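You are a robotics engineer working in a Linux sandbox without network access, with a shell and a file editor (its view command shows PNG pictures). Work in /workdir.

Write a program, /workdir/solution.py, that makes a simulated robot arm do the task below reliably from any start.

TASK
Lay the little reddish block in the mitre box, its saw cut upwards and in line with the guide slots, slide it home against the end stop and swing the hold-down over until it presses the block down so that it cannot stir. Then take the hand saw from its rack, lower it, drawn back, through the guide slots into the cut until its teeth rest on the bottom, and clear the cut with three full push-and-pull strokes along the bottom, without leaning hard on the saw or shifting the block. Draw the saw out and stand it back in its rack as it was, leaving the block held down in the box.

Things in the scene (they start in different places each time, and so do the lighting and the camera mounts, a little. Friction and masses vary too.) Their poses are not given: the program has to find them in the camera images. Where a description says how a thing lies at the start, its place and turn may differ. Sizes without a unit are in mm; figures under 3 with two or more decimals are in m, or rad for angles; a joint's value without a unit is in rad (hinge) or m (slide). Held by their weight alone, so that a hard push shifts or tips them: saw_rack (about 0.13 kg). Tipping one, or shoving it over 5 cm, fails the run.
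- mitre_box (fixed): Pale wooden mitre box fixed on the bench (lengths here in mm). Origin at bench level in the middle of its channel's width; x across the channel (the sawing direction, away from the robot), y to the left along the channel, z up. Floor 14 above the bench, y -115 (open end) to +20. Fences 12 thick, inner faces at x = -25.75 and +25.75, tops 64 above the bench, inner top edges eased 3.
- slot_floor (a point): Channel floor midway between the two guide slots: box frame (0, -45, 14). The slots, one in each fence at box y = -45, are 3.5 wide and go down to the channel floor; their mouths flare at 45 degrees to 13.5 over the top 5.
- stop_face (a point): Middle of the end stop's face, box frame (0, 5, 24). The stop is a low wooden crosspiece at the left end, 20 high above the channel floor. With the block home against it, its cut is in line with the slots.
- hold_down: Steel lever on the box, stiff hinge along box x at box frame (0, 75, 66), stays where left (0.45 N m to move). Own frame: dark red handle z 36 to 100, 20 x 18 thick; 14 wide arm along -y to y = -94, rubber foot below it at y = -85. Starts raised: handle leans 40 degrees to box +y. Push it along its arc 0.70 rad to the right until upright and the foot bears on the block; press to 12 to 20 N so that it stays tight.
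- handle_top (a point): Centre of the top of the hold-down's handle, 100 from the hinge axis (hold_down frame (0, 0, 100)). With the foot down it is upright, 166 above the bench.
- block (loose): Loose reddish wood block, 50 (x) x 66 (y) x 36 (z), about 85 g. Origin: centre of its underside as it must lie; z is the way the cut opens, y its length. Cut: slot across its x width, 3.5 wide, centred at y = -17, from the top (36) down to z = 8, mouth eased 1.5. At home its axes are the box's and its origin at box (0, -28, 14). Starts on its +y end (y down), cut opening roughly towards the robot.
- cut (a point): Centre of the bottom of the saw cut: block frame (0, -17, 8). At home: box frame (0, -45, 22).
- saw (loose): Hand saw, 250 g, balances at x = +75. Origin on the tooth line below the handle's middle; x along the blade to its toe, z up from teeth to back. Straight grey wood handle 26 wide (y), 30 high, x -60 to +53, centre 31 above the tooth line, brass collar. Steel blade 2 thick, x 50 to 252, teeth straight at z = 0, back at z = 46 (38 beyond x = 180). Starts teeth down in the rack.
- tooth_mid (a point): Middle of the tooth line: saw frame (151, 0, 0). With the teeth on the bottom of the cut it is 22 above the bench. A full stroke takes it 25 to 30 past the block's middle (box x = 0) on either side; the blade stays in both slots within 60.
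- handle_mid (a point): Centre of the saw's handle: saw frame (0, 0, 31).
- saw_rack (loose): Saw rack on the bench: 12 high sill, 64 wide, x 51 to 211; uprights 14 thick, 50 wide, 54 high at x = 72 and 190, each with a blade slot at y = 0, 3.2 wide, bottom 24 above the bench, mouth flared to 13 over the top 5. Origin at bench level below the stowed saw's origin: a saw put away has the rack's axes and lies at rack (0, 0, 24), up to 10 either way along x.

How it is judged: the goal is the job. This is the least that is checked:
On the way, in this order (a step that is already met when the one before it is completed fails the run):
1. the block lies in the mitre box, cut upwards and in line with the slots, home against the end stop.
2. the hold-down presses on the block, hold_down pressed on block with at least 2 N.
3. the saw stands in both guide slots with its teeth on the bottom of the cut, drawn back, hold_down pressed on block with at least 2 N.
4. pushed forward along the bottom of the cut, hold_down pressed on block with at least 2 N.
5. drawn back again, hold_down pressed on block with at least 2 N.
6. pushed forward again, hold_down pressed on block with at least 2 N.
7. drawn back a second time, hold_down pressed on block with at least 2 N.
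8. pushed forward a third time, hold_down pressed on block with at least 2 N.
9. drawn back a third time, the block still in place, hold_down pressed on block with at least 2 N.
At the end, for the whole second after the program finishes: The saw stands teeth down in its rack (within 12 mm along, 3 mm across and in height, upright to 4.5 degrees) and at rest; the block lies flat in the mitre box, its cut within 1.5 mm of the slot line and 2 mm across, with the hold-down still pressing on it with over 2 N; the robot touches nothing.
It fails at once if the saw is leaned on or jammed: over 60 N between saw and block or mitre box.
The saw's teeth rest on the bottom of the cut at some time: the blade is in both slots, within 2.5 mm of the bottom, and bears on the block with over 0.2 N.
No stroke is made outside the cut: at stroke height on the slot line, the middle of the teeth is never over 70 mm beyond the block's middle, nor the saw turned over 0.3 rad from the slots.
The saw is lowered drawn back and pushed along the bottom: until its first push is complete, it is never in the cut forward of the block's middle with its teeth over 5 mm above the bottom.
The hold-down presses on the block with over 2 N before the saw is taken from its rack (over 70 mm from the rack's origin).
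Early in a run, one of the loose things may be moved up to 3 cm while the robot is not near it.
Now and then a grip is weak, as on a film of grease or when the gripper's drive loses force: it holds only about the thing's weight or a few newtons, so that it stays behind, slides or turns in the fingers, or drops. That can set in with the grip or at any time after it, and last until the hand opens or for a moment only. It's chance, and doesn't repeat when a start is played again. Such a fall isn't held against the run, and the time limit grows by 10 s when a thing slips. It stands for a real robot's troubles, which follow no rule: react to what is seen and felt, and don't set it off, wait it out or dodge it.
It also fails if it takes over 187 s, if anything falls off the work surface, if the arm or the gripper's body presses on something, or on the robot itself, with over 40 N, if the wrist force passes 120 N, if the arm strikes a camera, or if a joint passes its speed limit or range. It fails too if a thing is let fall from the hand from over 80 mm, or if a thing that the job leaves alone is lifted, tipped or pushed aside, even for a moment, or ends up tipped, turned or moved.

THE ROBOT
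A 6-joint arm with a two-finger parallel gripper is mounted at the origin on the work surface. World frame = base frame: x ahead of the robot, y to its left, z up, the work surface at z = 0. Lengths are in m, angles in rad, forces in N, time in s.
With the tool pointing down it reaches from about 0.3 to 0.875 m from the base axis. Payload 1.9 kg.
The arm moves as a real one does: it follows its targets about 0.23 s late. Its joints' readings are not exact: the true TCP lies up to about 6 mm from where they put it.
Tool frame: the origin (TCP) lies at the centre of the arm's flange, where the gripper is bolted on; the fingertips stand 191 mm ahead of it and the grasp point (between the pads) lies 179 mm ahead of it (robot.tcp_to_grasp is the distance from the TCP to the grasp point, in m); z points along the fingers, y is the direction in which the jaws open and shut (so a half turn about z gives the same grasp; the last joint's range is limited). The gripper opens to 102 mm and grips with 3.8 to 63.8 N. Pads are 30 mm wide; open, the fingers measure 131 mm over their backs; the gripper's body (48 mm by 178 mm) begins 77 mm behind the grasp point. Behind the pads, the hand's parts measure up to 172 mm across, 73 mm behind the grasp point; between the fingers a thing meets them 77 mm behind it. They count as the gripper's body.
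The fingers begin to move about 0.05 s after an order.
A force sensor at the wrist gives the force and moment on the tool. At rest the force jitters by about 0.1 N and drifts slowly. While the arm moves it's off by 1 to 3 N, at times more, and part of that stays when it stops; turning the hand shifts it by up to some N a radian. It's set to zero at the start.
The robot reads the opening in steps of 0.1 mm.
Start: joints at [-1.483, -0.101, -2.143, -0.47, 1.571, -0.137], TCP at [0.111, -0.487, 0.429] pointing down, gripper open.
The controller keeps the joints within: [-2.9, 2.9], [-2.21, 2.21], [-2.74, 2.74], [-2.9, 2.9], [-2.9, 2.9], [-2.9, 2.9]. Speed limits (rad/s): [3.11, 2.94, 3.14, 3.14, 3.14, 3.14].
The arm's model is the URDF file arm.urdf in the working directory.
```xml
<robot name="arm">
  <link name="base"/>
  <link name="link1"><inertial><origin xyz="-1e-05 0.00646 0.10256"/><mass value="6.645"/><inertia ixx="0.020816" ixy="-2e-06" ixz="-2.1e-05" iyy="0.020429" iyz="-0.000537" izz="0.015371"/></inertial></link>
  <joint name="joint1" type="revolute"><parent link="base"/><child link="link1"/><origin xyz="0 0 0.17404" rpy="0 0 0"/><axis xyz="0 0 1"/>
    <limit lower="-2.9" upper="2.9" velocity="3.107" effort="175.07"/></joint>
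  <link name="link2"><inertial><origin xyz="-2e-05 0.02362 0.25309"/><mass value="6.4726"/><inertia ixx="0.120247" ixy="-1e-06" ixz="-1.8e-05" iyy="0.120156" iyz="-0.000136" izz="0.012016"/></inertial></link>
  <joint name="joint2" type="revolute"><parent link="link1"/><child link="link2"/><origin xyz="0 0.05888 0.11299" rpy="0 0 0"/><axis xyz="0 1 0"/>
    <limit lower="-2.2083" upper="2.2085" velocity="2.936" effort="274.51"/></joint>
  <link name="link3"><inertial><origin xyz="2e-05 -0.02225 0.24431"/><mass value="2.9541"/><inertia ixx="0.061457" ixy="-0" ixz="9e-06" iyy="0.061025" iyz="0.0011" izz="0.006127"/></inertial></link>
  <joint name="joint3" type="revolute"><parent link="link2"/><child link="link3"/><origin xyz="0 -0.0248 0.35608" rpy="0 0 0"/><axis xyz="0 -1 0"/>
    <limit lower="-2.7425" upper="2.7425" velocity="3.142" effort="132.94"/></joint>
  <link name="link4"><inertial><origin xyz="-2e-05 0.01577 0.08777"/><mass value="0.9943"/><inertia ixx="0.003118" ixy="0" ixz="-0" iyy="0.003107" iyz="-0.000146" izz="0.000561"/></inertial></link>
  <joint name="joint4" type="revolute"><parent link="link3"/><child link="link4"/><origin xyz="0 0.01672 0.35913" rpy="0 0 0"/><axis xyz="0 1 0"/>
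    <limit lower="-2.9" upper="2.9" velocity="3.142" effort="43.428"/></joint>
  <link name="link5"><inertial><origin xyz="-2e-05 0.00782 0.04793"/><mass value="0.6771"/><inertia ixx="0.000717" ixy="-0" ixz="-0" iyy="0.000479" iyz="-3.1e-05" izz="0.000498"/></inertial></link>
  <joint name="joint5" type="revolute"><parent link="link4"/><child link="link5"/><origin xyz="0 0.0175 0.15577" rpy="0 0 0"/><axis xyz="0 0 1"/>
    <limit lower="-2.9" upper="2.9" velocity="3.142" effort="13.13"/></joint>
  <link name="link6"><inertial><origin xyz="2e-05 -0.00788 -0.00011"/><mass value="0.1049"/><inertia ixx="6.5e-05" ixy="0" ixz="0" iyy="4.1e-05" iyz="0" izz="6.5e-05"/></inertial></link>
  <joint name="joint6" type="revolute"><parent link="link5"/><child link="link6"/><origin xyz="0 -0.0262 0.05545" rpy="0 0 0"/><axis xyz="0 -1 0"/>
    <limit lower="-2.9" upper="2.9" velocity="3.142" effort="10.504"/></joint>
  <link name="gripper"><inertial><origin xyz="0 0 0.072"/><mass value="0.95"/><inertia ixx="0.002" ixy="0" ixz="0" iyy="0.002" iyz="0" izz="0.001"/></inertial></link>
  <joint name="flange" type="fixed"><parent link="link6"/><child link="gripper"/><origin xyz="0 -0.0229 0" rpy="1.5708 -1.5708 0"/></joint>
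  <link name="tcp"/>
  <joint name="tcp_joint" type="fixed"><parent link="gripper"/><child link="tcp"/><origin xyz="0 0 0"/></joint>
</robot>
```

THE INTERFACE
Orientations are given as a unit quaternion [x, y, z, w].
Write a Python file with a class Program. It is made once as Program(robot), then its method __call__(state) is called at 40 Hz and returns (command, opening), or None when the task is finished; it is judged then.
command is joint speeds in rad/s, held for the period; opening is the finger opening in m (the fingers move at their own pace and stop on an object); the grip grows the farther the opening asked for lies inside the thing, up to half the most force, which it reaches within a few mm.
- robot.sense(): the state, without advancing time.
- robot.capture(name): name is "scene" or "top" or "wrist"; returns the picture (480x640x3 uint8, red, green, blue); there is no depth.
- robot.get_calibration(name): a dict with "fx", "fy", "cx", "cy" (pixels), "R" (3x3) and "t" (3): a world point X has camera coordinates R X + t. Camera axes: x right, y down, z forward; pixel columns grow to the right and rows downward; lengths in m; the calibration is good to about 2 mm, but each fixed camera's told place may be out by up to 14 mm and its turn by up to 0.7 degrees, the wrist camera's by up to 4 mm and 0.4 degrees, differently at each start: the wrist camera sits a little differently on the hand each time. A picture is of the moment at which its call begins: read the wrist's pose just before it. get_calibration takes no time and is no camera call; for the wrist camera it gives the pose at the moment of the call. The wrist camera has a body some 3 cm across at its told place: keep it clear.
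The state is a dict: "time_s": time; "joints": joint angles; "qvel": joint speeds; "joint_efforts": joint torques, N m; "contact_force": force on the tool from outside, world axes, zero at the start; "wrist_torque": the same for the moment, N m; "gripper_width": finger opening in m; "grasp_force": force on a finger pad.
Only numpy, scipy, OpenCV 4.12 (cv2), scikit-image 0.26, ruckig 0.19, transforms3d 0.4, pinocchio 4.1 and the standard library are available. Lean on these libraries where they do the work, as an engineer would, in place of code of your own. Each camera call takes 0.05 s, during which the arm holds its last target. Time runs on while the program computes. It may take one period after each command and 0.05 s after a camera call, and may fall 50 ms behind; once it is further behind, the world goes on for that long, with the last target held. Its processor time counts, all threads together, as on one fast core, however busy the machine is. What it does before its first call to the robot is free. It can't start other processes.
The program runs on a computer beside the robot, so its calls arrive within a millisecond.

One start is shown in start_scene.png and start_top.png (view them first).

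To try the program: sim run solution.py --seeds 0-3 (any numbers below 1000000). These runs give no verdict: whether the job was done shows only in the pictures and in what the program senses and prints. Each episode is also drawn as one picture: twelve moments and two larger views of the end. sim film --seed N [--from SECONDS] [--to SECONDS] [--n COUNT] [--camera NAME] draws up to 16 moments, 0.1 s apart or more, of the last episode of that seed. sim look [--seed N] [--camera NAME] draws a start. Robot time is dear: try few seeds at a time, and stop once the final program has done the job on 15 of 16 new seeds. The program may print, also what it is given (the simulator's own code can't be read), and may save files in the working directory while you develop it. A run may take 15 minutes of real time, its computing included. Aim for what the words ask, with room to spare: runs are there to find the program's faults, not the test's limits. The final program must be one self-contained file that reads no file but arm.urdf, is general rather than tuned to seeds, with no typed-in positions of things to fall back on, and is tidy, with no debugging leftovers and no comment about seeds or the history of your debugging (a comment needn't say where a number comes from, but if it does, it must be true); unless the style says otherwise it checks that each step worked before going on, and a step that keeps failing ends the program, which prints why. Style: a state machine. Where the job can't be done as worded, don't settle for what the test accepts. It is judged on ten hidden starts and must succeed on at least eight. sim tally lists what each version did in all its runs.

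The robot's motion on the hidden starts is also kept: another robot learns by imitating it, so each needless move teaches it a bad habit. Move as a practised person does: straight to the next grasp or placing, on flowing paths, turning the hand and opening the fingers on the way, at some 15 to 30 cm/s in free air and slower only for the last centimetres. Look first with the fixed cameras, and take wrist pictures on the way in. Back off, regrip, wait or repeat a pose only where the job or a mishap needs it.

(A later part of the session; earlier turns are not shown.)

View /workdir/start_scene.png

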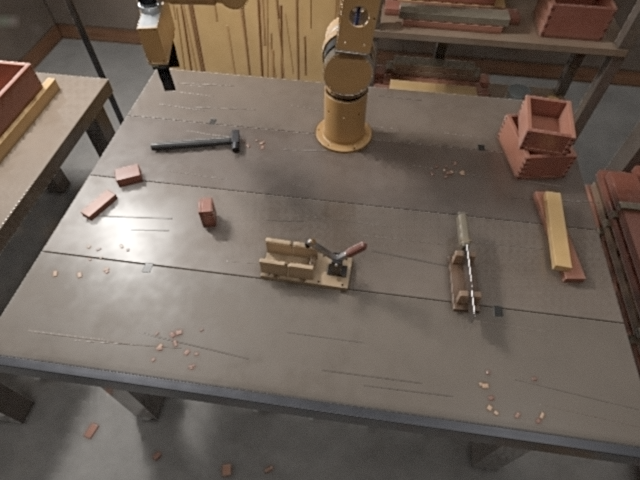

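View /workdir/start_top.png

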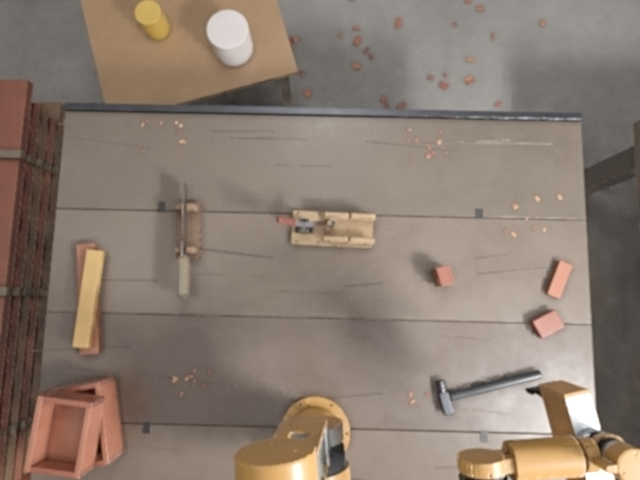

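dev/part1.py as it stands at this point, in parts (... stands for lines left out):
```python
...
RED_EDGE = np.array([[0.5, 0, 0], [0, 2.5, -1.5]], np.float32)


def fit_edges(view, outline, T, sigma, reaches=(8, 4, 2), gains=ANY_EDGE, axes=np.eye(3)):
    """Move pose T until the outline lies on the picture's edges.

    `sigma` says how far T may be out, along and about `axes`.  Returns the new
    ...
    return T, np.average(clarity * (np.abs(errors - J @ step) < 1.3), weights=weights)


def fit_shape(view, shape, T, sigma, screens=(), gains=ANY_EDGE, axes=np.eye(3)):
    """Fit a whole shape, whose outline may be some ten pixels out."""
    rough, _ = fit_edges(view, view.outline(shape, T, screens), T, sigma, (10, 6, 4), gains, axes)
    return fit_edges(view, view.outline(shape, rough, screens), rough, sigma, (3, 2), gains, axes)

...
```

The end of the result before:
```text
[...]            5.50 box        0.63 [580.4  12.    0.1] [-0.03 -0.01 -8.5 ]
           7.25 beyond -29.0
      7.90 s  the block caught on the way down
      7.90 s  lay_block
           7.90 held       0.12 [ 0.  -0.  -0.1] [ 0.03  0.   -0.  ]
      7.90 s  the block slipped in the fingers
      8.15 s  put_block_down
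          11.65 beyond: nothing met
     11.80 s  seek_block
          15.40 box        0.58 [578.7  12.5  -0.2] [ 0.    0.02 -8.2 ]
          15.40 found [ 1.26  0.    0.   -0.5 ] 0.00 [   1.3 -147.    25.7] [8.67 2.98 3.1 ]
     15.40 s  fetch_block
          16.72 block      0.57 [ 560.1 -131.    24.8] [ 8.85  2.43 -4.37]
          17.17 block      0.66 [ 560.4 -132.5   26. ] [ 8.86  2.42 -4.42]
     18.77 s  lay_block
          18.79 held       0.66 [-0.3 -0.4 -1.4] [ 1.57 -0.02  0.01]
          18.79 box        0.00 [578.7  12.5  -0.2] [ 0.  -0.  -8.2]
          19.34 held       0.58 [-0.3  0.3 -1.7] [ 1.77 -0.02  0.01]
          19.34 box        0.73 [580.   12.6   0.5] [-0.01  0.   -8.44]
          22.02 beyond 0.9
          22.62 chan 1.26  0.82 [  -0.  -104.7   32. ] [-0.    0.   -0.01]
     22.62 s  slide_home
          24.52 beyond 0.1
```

```bash
cd /workdir; sim film --seed 9 --from 19.7 --to 28.5 --n 12; python3 dev/show.py tc_9 19 30; cp pics/m.png pics/m3.png; cp pics/m2.png pics/m4.png;  python3 dev/show.py td_10 24 42; cp pics/m2.png pics/m5.png; python3 dev/show.py te_11 4 20; ls -t pics | head
```

View /workdir/pics/m3.png

View /workdir/pics/m4.png

View /workdir/pics/m5.png

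View /workdir/pics/m.png

```text
picture: /workdir/pics/part_1_9.png
m2.png
m.png
m5.png
m4.png
m3.png
part_1_9.png
film_45_11.png
film_44_10.png
film_43_9.png
film_42_8.png
```

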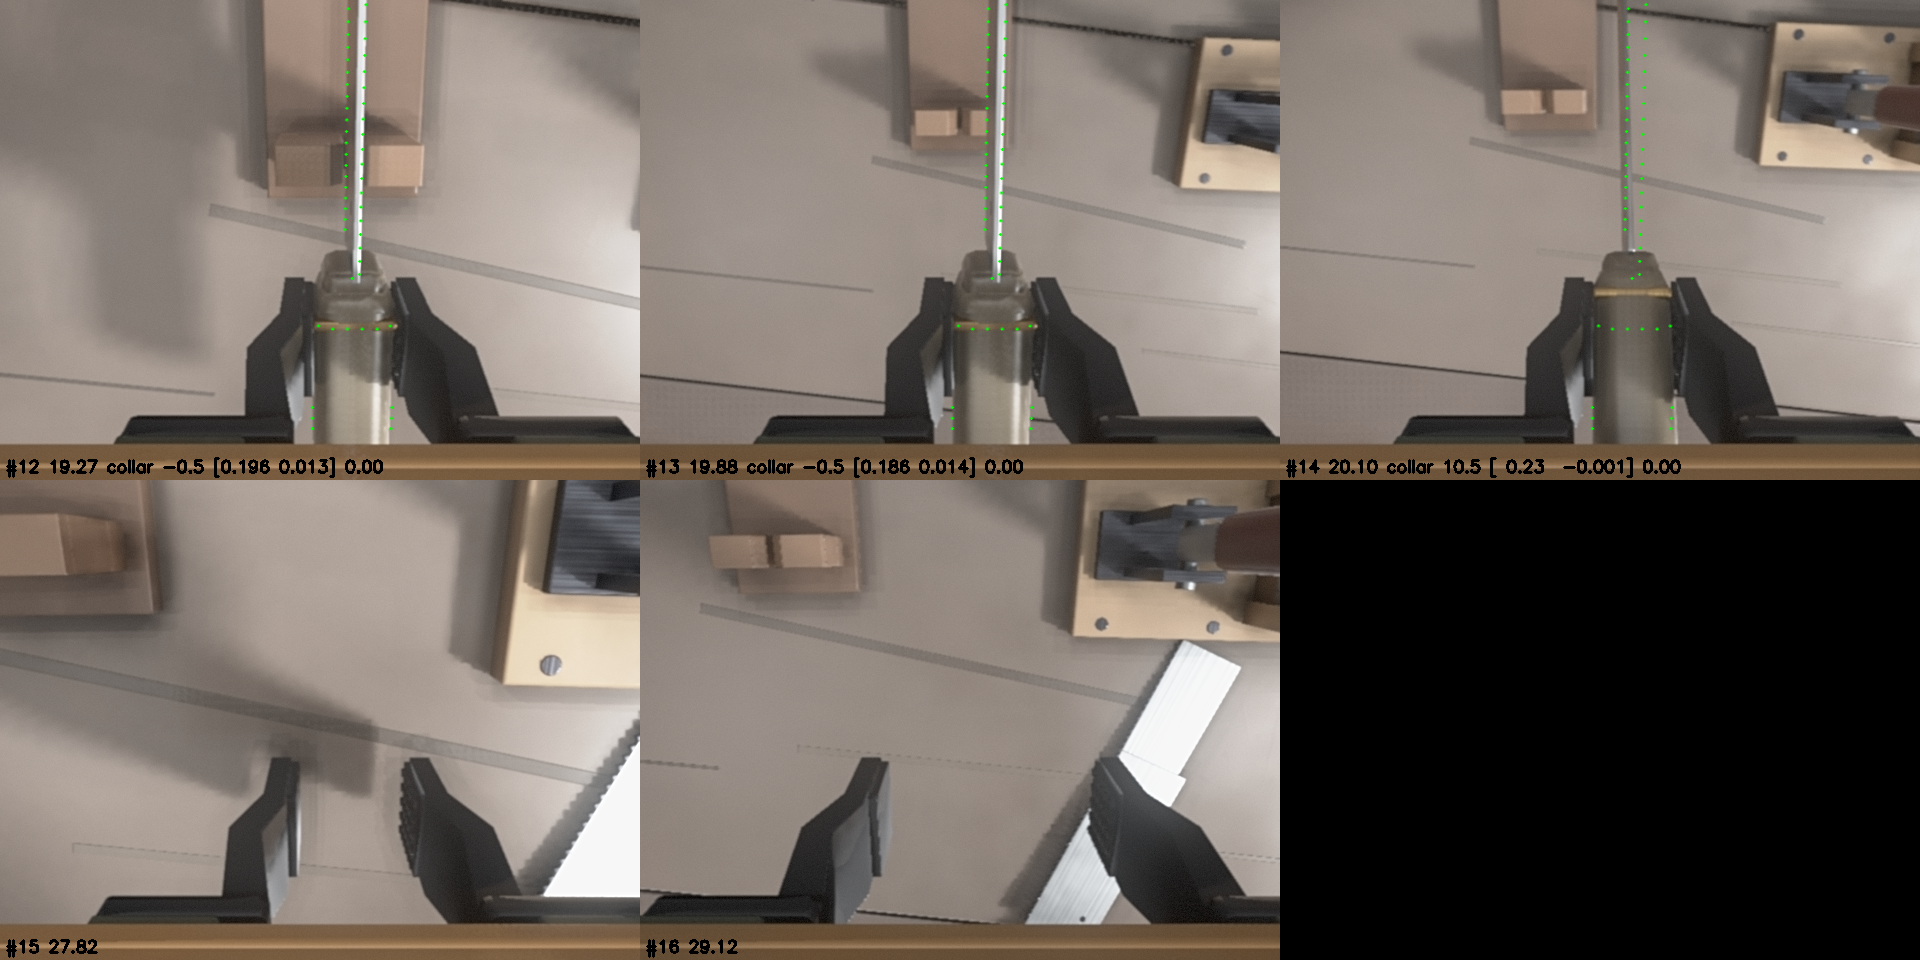

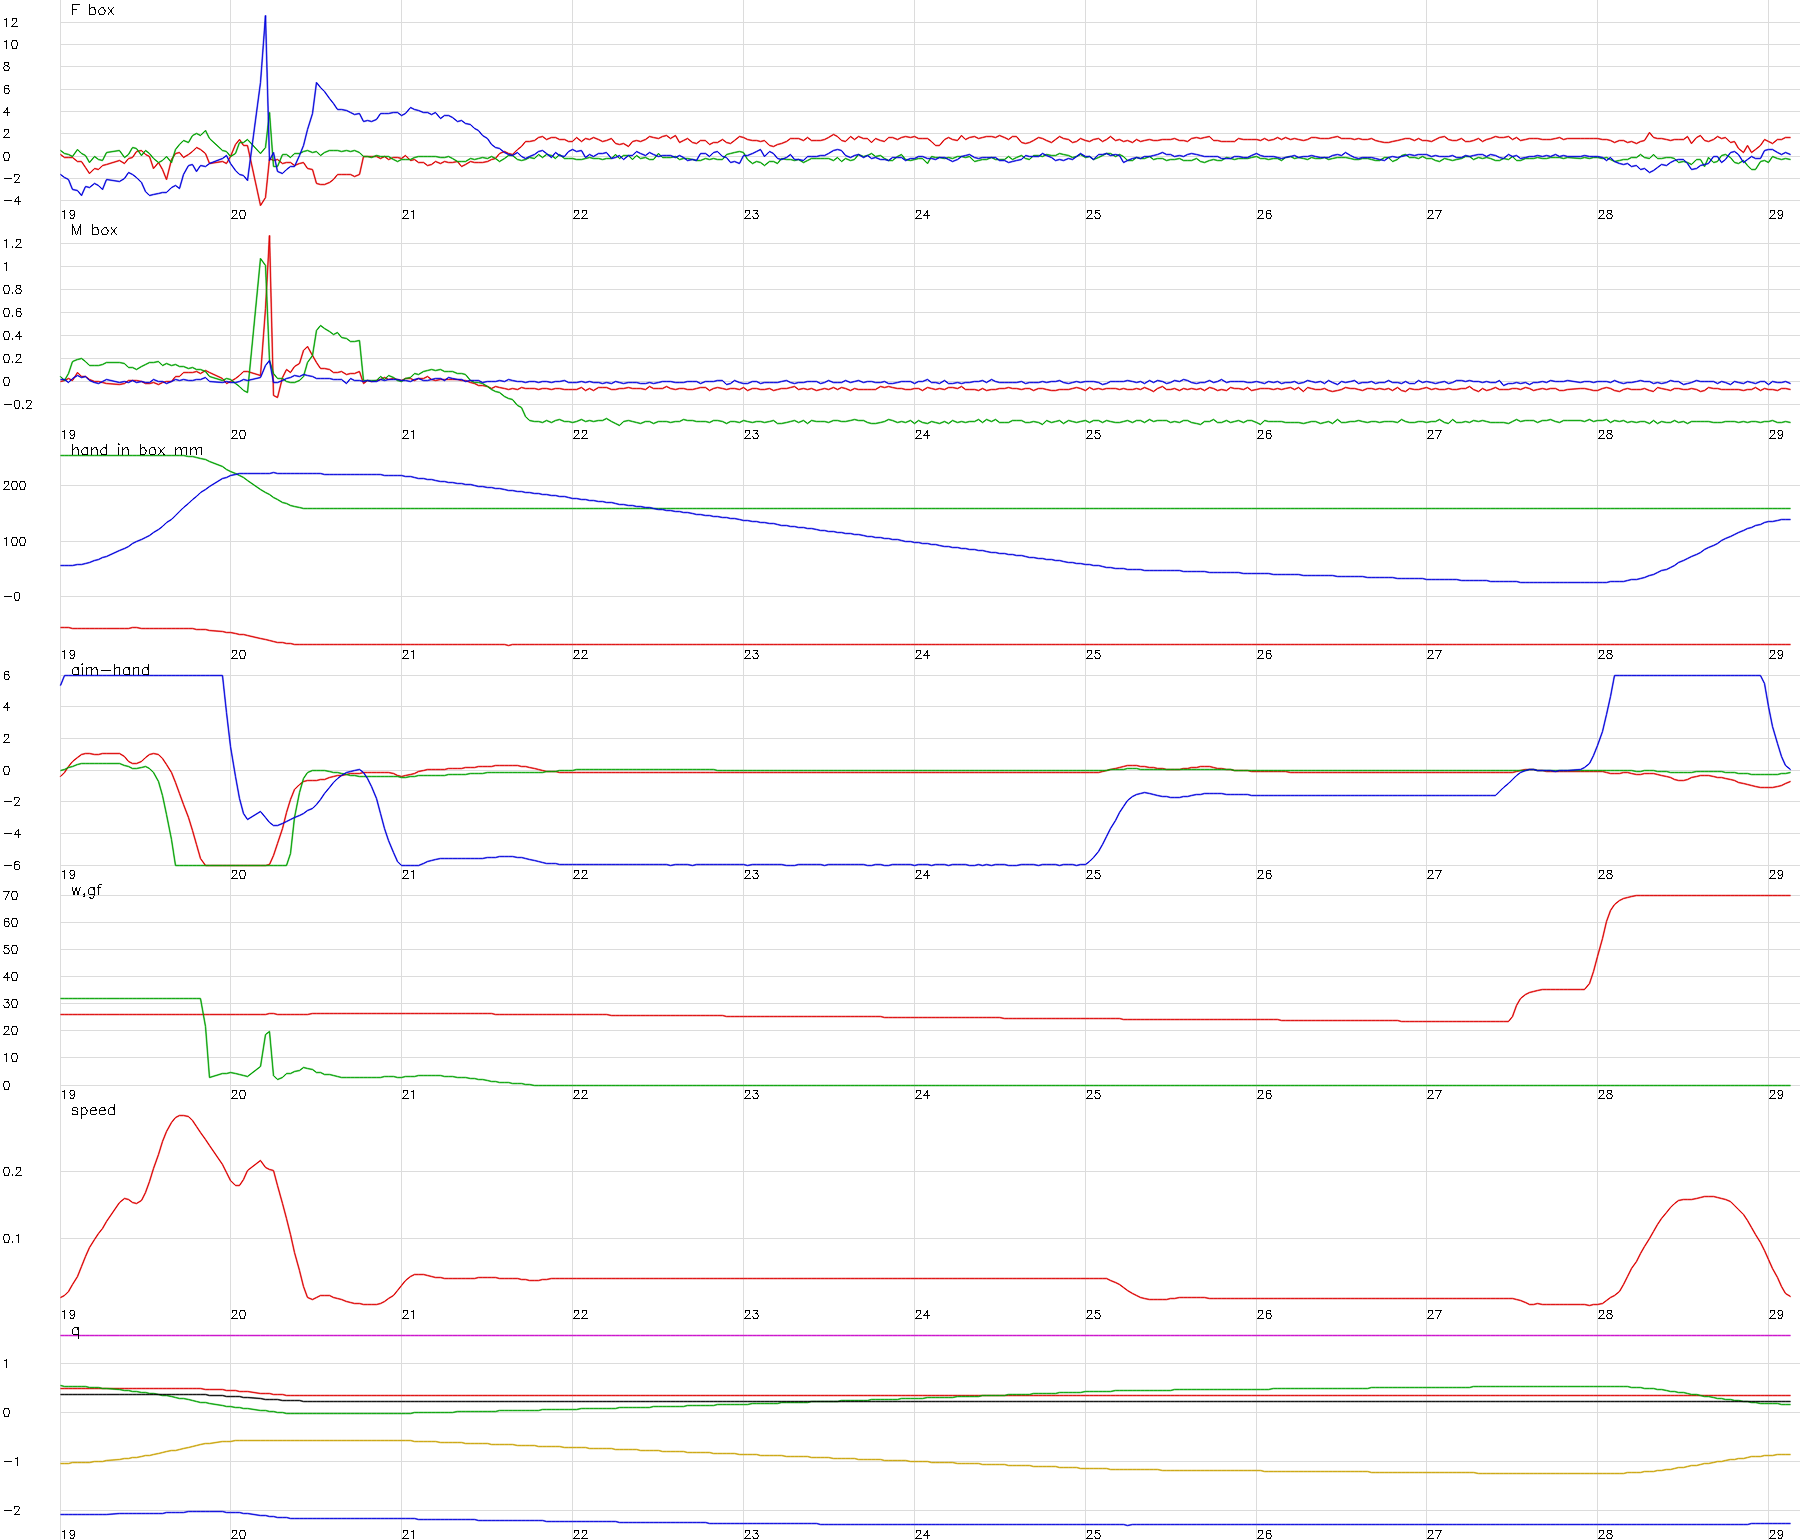

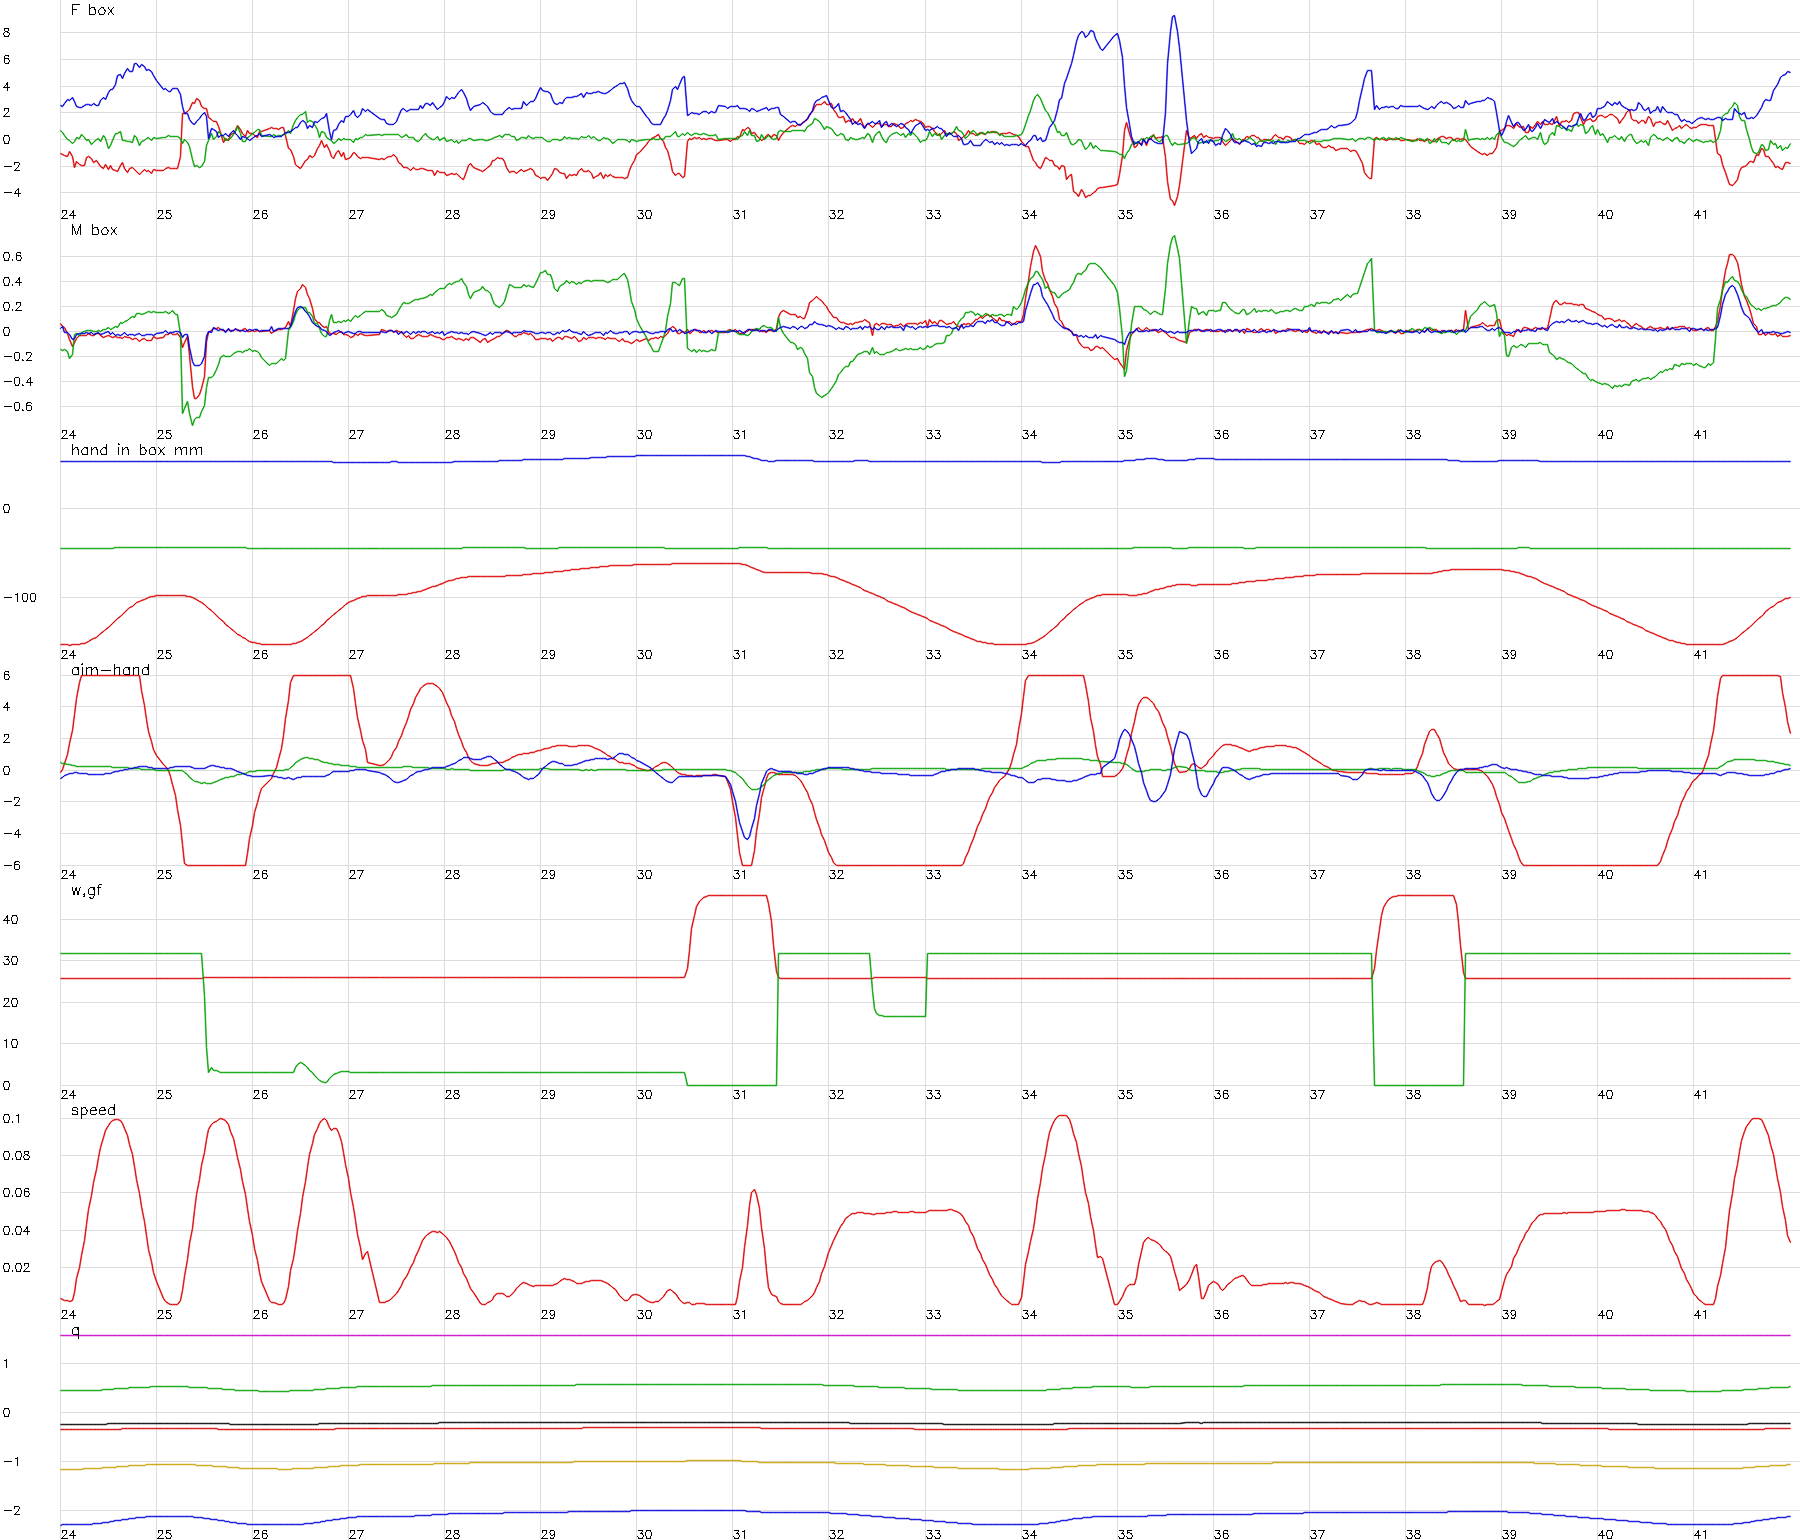

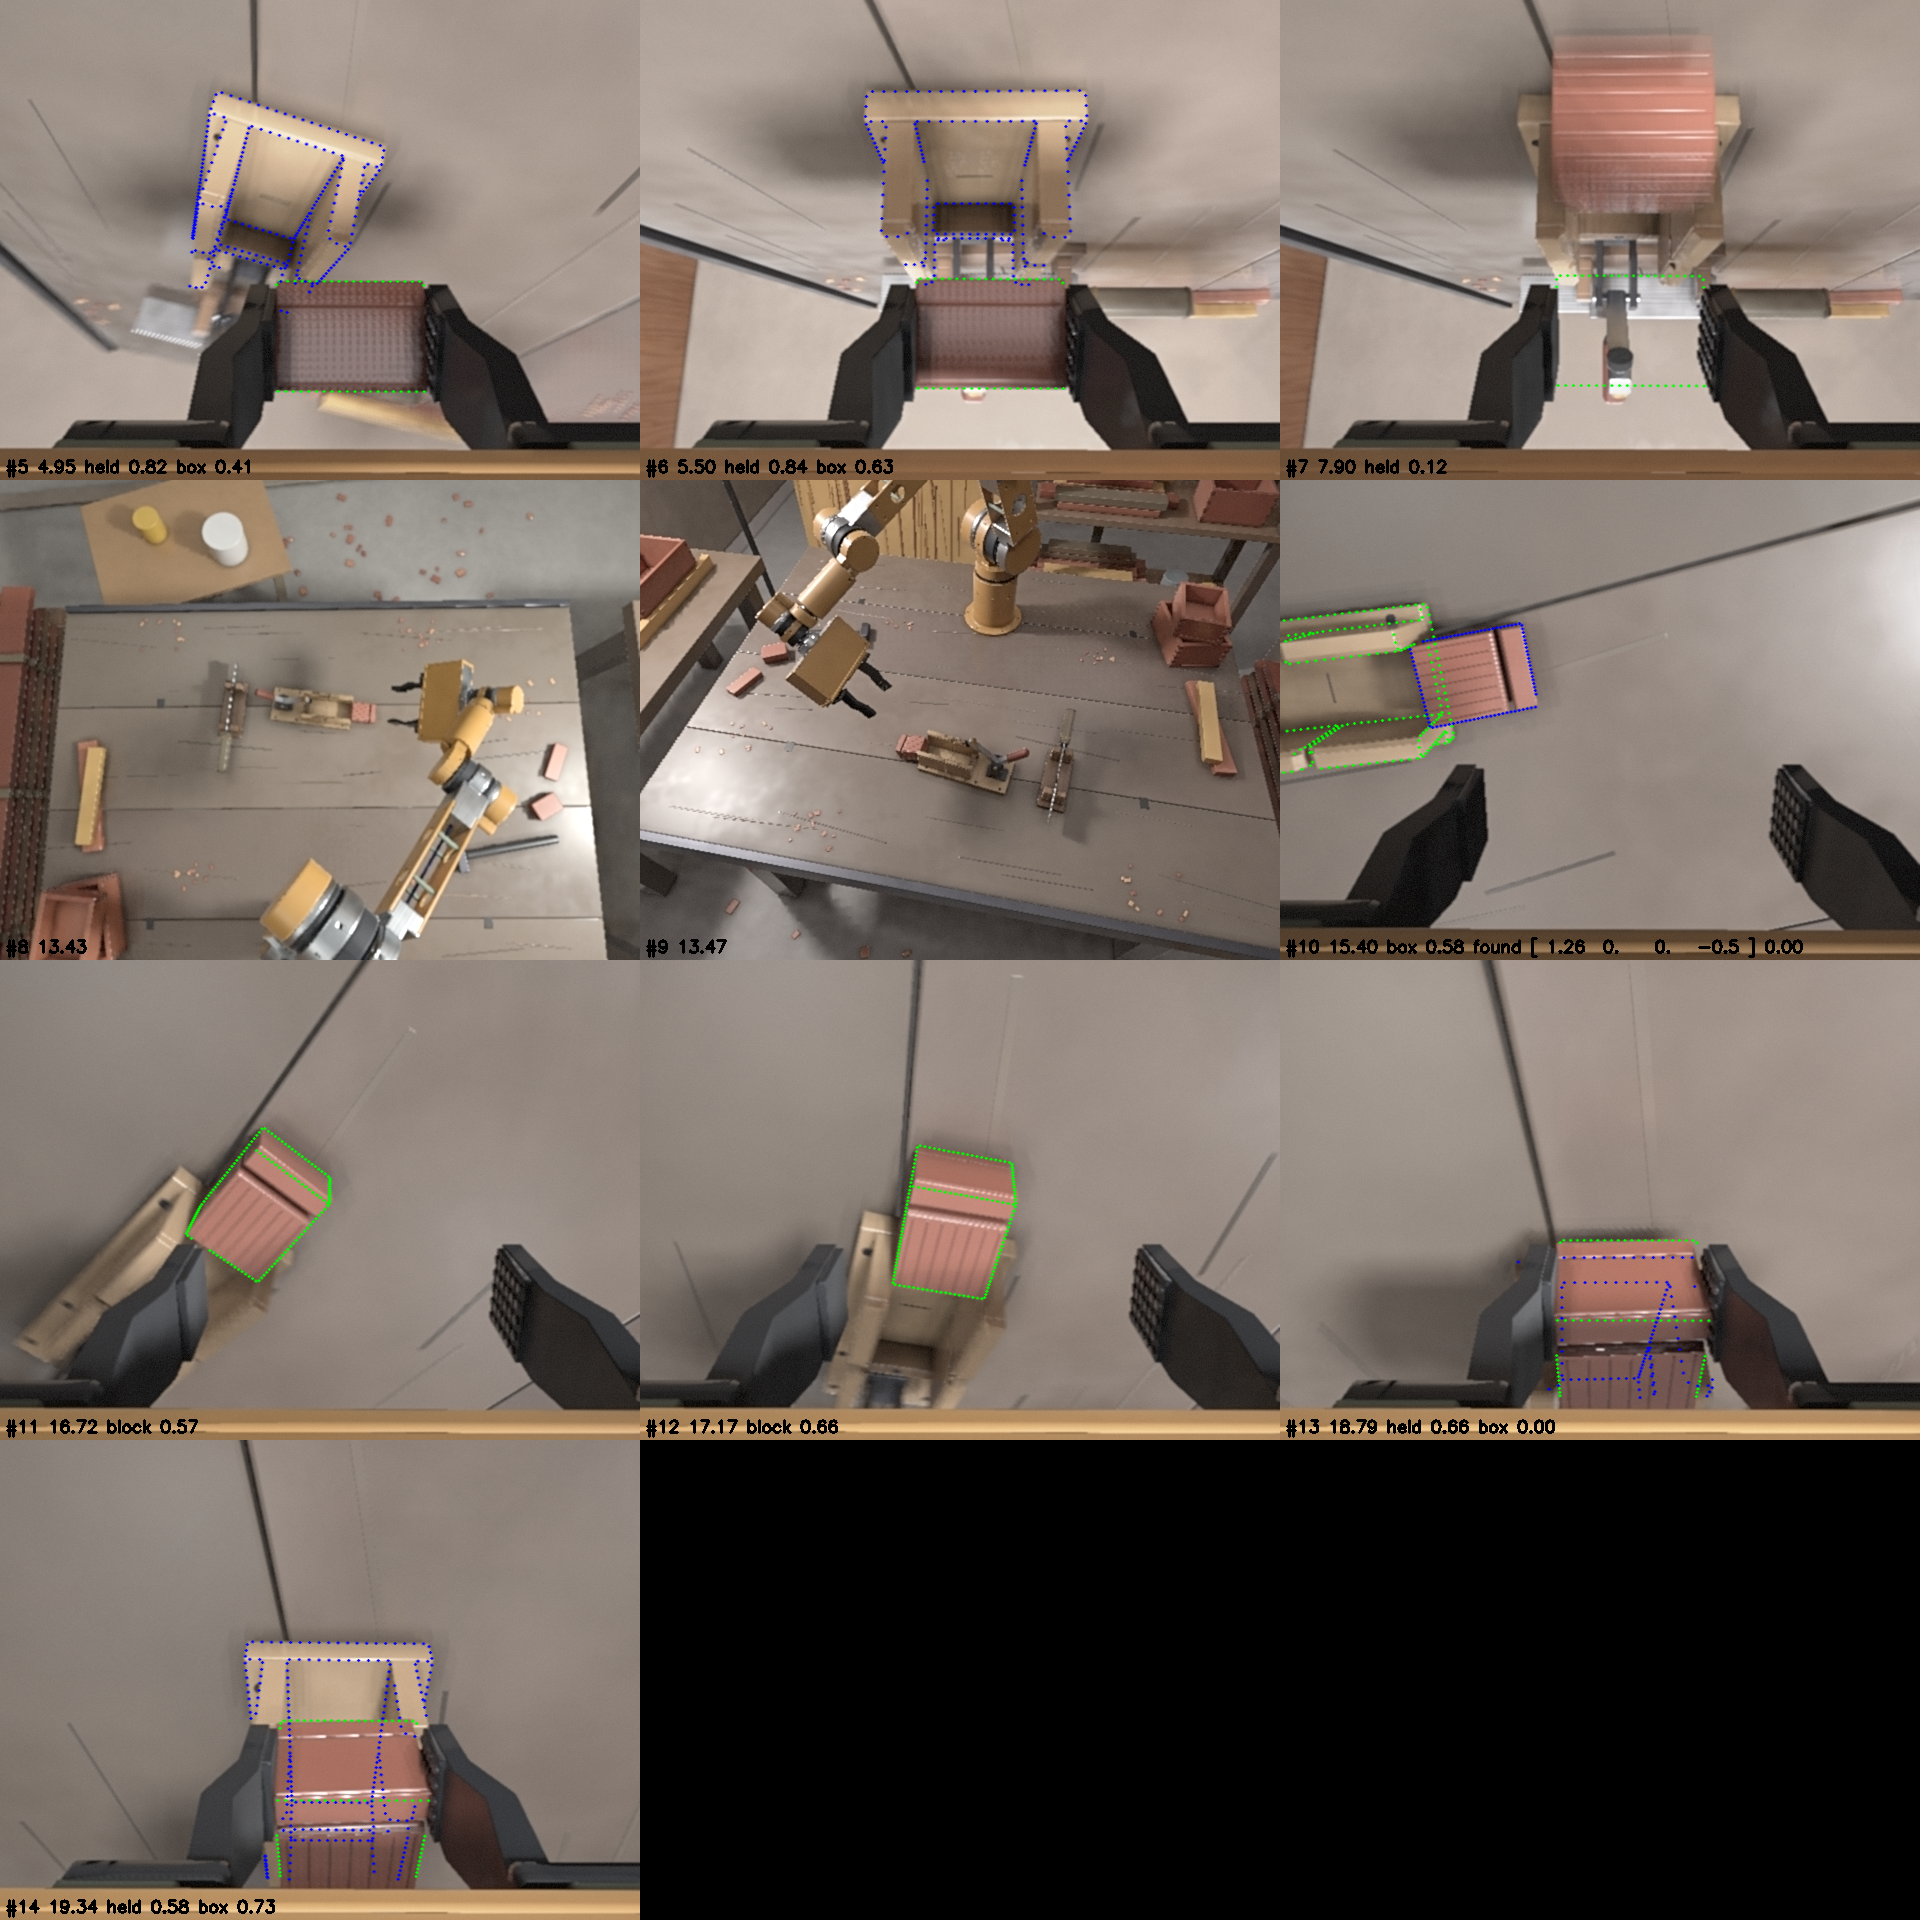

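```bash
cd /workdir; python3 - <<'E'
s=open('dev/part3.py').read()
a=s.index("    def free_strip");b=s.index("    def rest_saw")
s=s[:a]+'''    def free_strip(self):
        """The nearest pose, to the left or right of the held saw, in which it can stand on the bench."""
        saw = level(self.arm.goal @ self.held)
        saw[2, 3] = self.box[2, 3]
        strip = np.array([mm(x, y, 12) for x in range(-70, 330, 10) for y in (-10, 10)])
        for offset in sorted(np.arange(-0.4, 0.4, 0.01), key=abs):
            T = saw @ pose(Y * offset)
            T = T @ pose(X * max(0.39 - norm(T[:2, 3]), 0))
            gaps = [shape.distance(apply(inv(S) @ T, strip)).min() for shape, S in ((BOX, self.box), (RACK, self.rack))]
            if min(gaps) > 20 * MM and clearance(hand_parts(T @ self.saw_grip, 0.04), self.fixtures) > 5 * MM:
                return T, abs(offset)
        raise Mishap("there is no room to rest the saw")

    def stand_saw_on_bench(self):
        """Lay a drooping saw's teeth on the bench, drawing back at first so that its toe does not dig in."""
        saw, distance = self.free_strip()
        hand, outwards = saw @ self.saw_grip, saw[:3, 0]
        hanging = 0.25 if self.droop > 0.3 else 0.04 + 0.23 * self.droop       # the toe, below the hand
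        sides = [apply(inv(lever_pose(self.box, 0)), T[:3, 3])[1] for T in (hand, self.hand)]
        hurdle = 0.01 if distance < 5 * MM else 0.17 if sides[0] * sides[1] < 0 else 0.09
        height = max(hanging + hurdle, self.hand[2, 3])
        self.arm.move_by(Z * (height - self.arm.goal[2, 3]), 0.1)
        yield from self.travel(0.2)
        self.arm.move(shifted(hand, outwards * 0.16 + Z * (height - hand[2, 3])), BRISK)
        for ahead, up in ((0.16, 0.22), (0.06, 0.165), (0, 0.1)):
            yield from self.travel(0.35)
            self.arm.move(shifted(hand, outwards * ahead + Z * min(up, height - hand[2, 3])), 0.12)
        yield from self.travel(0.3)
        yield from self.feel_towards(shifted(hand, Z * 0.015), -Z, lambda: self.upthrust() / 12, 0.06, 0.012, 0.016)
        return saw

'''+s[b:]
s=s.replace('''        in_cut, in_rack = self.is_over''','''        in_cut, in_rack = self.is_over''')
s=s.replace('''        saw, distance = self.free_strip()
''','''        yield from self.wait(0.2)
        shift = collar_shift(self.look(), self.hand @ self.held, 25 * MM)
        hanging = 0.25 if shift is None or shift > 3 * MM else 0.11      # the toe, at most, below the hand
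        saw, distance = self.free_strip()
''').replace('''        hanging = 0.25 if self.droop > 0.3 else 0.04 + 0.23 * self.droop       # the toe, below the hand
''','')
s=s.replace("            self.droop = 1.1 if shift is None else np.clip((shift - self.collar) / (12 * MM), -0.01, 1.1)\n","            self.toe_up = shift is not None and shift < self.collar\n")
s=s.replace("self.droop = -0.01 if beyond is None else -beyond / 0.15","self.toe_up = beyond is None").replace("if self.droop < 0 and","if self.toe_up and").replace("self.collar, self.droop = collar_shift(self.look(), self.hand @ self.held, 25 * MM), 0.0","self.collar, self.toe_up = collar_shift(self.look(), self.hand @ self.held, 25 * MM), False")
s=s.replace("self.droop = 0.0                               # how far at most a slipped saw hangs toe down","self.toe_up = False                            # whether a slipped saw may have turned toe up")
s=s.replace("# it may be toe up, and the first push must go along the bottom","# the first push must go along the bottom")
s=s.replace('self.sensed["grasp_force"] < 10','self.sensed["grasp_force"] < 24')
s=s.replace('''        box, _ = search_edges(view, BOX, level(self.box), radius, screens=screens)
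''','''        box, _ = search_edges(view, BOX, level(self.box), radius, screens=screens)
        box, _ = search_edges(view, BOX, box, 4 * MM, np.linspace(-0.03, 0.03, 5), screens)
''').replace('''[(LEVER, lever_pose(box, self.lean)), *screens])''','''[(LEVER, lever_pose(box, self.lean)), *screens],
                                 reach=5)''').replace("fit_shape(view, shape, rack, NEAR_BENCH, screens)","fit_shape(view, shape, rack, NEAR_BENCH, screens, reach=6)")
a=s.index("        for until, radius, height in ((0.45");b=s.index("        self.rack = shifted(self.rack, (self.box - rough)")
s=s[:a]+'''        seen = False
        for until in (0.45, 0.1, 0.1, 0.1):
            yield from self.travel(until)
            view, expected, seen_before = self.look(), self.box, seen
            self.check_held_block(view)
            seen = self.refit_box(view, 0.008 if seen else 0.035, [(BLOCK, self.hand @ self.held)])
            self.arm.move(above(0.061 if seen else 0.075), duration=until + 0.15)
            if seen and seen_before and norm((self.box - expected)[:3, 3]) < 4 * MM:
                break
        else:
            raise Mishap("the mitre box is not where it was seen", self.lay_block)
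'''+s[b:]
s=s.replace('''        if beyond is not None and beyond < -5 * MM:
            self.arm.move(above(0.07), BRISK)''','''        if beyond is not None and beyond < -5 * MM:
            if not self.block_sits_right(self.look()):
                yield from self.release(12 * MM)
                raise Mishap("the block slipped between the fences", self.seek_block)
            self.arm.move(above(0.07), BRISK)''')
s=s.replace("    def check_held_block(self, view):\n","    def block_sits_right(self, view):\n")
s=s.replace('''        if support < 0.4 or norm(block[:3, 3] - expected[:3, 3]) > 3.5 * MM or norm(turn_between(expected, block)) > 0.06:
''','''        sideways = np.cross((block - expected)[:3, 3], unit((expected - view.camera)[:3, 3]))
        return (support > 0.4 and norm(sideways) < 3 * MM and norm((block - expected)[:3, 3]) < 5 * MM
                and norm(turn_between(expected, block)) < 0.06)

    def check_held_block(self, view):
        if not self.block_sits_right(view):
''')
s=s.replace("state, tries = self.survey, Counter()","state, visits, failures = self.survey, Counter(), Counter()").replace("            tries[state] += 1","            visits[state] += 1").replace("tries[state] > 2 * self.MOST_TRIES","visits[state] > self.MOST_VISITS").replace("                if mishap.state is None or tries[state] >= self.MOST_TRIES:","                failures[state] += 1\n                if mishap.state is None or failures[state] >= self.MOST_FAILURES:").replace("    MOST_TRIES = 4","    MOST_FAILURES, MOST_VISITS = 4, 10      # per state")
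open('dev/part3.py','w').write(s)
s=open('dev/part1.py').read()
s=s.replace('''gains=ANY_EDGE, axes=np.eye(3)):
    """Fit a whole shape, whose outline may be some ten pixels out."""''','''gains=ANY_EDGE, axes=np.eye(3), reach=10):
    """Fit a whole shape, whose outline may be `reach` pixels out."""''').replace("T, sigma, (10, 6, 4), gains, axes)","T, sigma, (reach, reach // 2 + 1, 3), gains, axes)")
open('dev/part1.py','w').write(s)
E
dev/build.sh
cat > dev/a11.py <<'E'
import sys,glob,time;sys.path.insert(0,'dev')
from show import mk,pickle
from full import *
np.set_printoptions(precision=1,suppress=True,linewidth=170)
class R:
    tcp_to_grasp=.1794
    def sense(s): return dict(joints=np.array([-1.483, -0.101, -2.143, -0.47, 1.571, -0.137]),gripper_width=.102)
Program.dbg=lambda s,*a:setattr(s,'sup',a[4])
rng=np.random.default_rng(1);U=rng.uniform;P=Program(R());N=Counter();TT={}
def pert(T,r,a,c=np.zeros(3)):
    th=U(0,7);m=apply(T,c);return pose(m+np.array([np.cos(th),np.sin(th),0])*r*U(.5,1),rot(Z*U(-a,a)))@pose(-m)@T
for fn in sorted(glob.glob('dev/data/[rtf]*_*.pkl')):
    d=pickle.load(open(fn,'rb'))
    if not isinstance(d['fits'][0][2],str): continue
    L=d['log'];dips=[round(s['time_s'],1) for a,s,b in zip(L,L[3:],L[6:]) if all(1<x['grasp_force']<28 and x['gripper_width']>.02 for x in(a,s,b))]
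    if dips and '/t' not in fn: print('dips',fn,dips[0],dips[-1])
    F=lambda n,sh=None:[f for f in d['fits'] if f[0]==n and sh in(None,f[2])]
    jobs=[('block',F('block')[0],F('block')[1][3]),('box',F('box')[0],F('box')[1][3])]
    if len(F('rack'))>3: jobs+=[('stowed',F('rack')[0],F('rack')[1][3]),('rack',F('rack')[-3],F('rack')[-2][3])]
    for k,f,T in jobs:
        V=d['views'][f[1]]
        for i in range(6):
            v=mk(V);P.box=d['box'];t=time.time()
            if k=='block': P.block=pert(T,.05,.3);ok=P.refit_block(v,.07);E=P.block
            if k=='box': P.box=pert(T,.026,.02);ok=P.refit_box(v,.035,[(BLOCK,F('held')[0][3])]);E=P.box
            if k=='stowed': P.rack=pert(T,.037,.1,X*.13);ok=P.refit_rack(v,STOWED_SAW,.045);E=P.rack
            if k=='rack': P.rack=pert(T,.03,.1,X*.13);ok=P.refit_rack(v,RACK,.04,[(SAW,[g[3] for g in d['fits'] if g[1]==f[1]][0])]);E=P.rack
            TT.setdefault(k,[]).append(time.time()-t)
            e=norm((E-T)[:3,3])*1e3,np.degrees(norm(turn_between(E,T)));N[k]+=1
            if not ok or e[0]>3.5 or e[1]>1.2: print(fn,k,ok,'%.2f'%P.sup,np.array(e));N[k,ok]+=1
print(N,{k:np.round(np.max(v),3) for k,v in TT.items()})
E
python3 dev/a11.py
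```

```bash
cd /workdir; f(){ grep -v "collar -\?0\.[0-9]* \[" | sed -n '/TAMPER/,$p;1,2p'; }
dev/tamper.sh 9 tc enter_cut 1.0 19 slack | f; dev/tamper.sh 12 tf stow_saw 1.1 0.6 slack | f
```

```text
dev/data/r_1.pkl box True 0.43 [13.   0.3]
dev/data/r_1.pkl box True 0.43 [12.9  0.3]
dev/data/r_18.pkl block True 0.43 [11.1 12.9]
dev/data/r_18.pkl block True 0.61 [7.3 4.9]
dev/data/r_18.pkl block False 0.26 [31.5 11.7]
dev/data/r_18.pkl block False 0.28 [37.8  8.7]
dev/data/r_18.pkl block True 0.43 [11.2 13.1]
dev/data/r_18.pkl block False 0.27 [29.8 10.4]
dev/data/r_2.pkl stowed True 0.67 [4.6 0.1]
dev/data/r_2.pkl stowed True 0.67 [4.6 0.1]
dev/data/r_3.pkl stowed True 0.59 [13.7  0.4]
dev/data/r_3.pkl stowed True 0.41 [4.7 1.7]
dev/data/r_3.pkl rack True 0.62 [6.1 0. ]
dev/data/r_3.pkl rack True 0.52 [14.8  0.2]
dev/data/r_4.pkl box True 0.39 [12.4  0.2]
dev/data/r_4.pkl box False 0.34 [20.9  1.1]
dev/data/r_4.pkl stowed True 0.48 [17.4  0.3]
dev/data/r_4.pkl stowed False 0.32 [34.9  1.9]
dev/data/r_5.pkl stowed True 0.39 [14.2  0.9]
dev/data/r_5.pkl stowed True 0.41 [14.   0.2]
dev/data/r_5.pkl stowed True 0.45 [13.9  0.3]
dev/data/r_6.pkl stowed False 0.31 [29.1  2.4]
dev/data/r_7.pkl box True 0.41 [4.3 2.2]
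dev/data/r_7.pkl stowed True 0.51 [5.3 0.4]
dev/data/r_7.pkl rack True 0.49 [14.   0.5]
dev/data/ta_18.pkl box False 0.28 [20.8  0. ]
dev/data/ta_18.pkl box True 0.43 [26.8  1.4]
dev/data/ta_18.pkl box False 0.35 [22.5  0.8]
dev/data/ta_18.pkl stowed False 0.23 [38.7  2.3]
dev/data/ta_18.pkl rack True 0.61 [4.2 0. ]
dev/data/ta_18.pkl rack True 0.44 [7.5 0.1]
dev/data/tb_8.pkl block True 0.86 [16.   0.2]
dev/data/tb_8.pkl block True 0.86 [16.   0.2]
dev/data/tb_8.pkl block True 0.85 [16.   0.2]
dev/data/tb_8.pkl block True 0.85 [16.   0.2]
dev/data/tb_8.pkl block True 0.86 [16.   0.2]
dev/data/tb_8.pkl block True 0.85 [16.   0.1]
dev/data/tb_8.pkl rack False 0.28 [34.5  5.7]
dev/data/tb_8.pkl rack True 0.54 [3.8 0. ]
dev/data/tc_9.pkl box False 0.30 [19.3  0.3]
dev/data/td_10.pkl rack True 0.50 [16.1  0.7]
Counter({'block': 78, 'box': 78, 'stowed': 54, 'rack': 54, ('block', np.True_): 9, ('stowed', np.True_): 9, ('rack', np.True_): 7, ('box', np.True_): 5, ('box', np.False_): 4, ('block', np.False_): 3, ('stowed', np.False_): 3, ('rack', np.False_): 1}) {'block': np.float64(0.035), 'box': np.float64(0.032), 'stowed': np.float64(0.058), 'rack': np.float64(0.021)}
```

```text
seed 9: ran (30.17 s)
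  peaks (forces smoothed over 0.04 s; joint_speed as a share of its limit): {'wrist_N': 18.78, 'joint_speed': 0.46}
          TAMPER slack at 19.15
          19.48 collar 9.0 [0.26  0.004] 0.00 [-95.3 215.2 191.4] [ 0.18 -0.53  1.93]
     19.48 s  the saw slipped in the fingers
     19.73 s  rest_saw
          27.15 beyond: nothing met
          27.55 rested False False None
     27.55 s  the saw is not between the fingers
     27.55 s  seek_saw
     28.82 s  the saw has fallen over
     28.82 s  giving up in seek_saw: the saw has fallen over
seed 9 drawn, picture: /workdir/pics/film_46_9.png
1 run
seed 12: ran (48.38 s, 0.11 s of it while the program computed)
  peaks (forces smoothed over 0.04 s; joint_speed as a share of its limit): {'wrist_N': 23.37, 'joint_speed': 0.38}
          TAMPER slack at 31.5333
          31.86 collar 12.75 [0.35  0.015] 0.00 [-178.4   25.7  190. ] [ 0.06 -0.23 -0.45]
     31.86 s  the saw slipped in the fingers
     32.11 s  rest_saw
          41.53 beyond 7.6
          41.93 rested False False 0.007250000000000062
          42.56 collar 2.0816681711721685e-17
     42.56 s  stow_saw
          43.91 rack       0.64 [355.4 367.3   0.4] [ 0.   -0.   -6.94]
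          44.36 rack       0.72 [355.2 367.1   0.2] [-0.    0.   -6.83]
          46.13 beyond 0.6
     46.13 s  leave_saw
          46.98 rack       0.73 [355.5 367.7   0.3] [-0.    0.01 -7.03]
          46.98 stowed 0.0010000000000000217 0.63 [ 6.2 -0.7 23.7] [-0.01 -0.    0.8 ]
     46.98 s  job done
seed 12 drawn, picture: /workdir/pics/film_47_12.png
1 run
```

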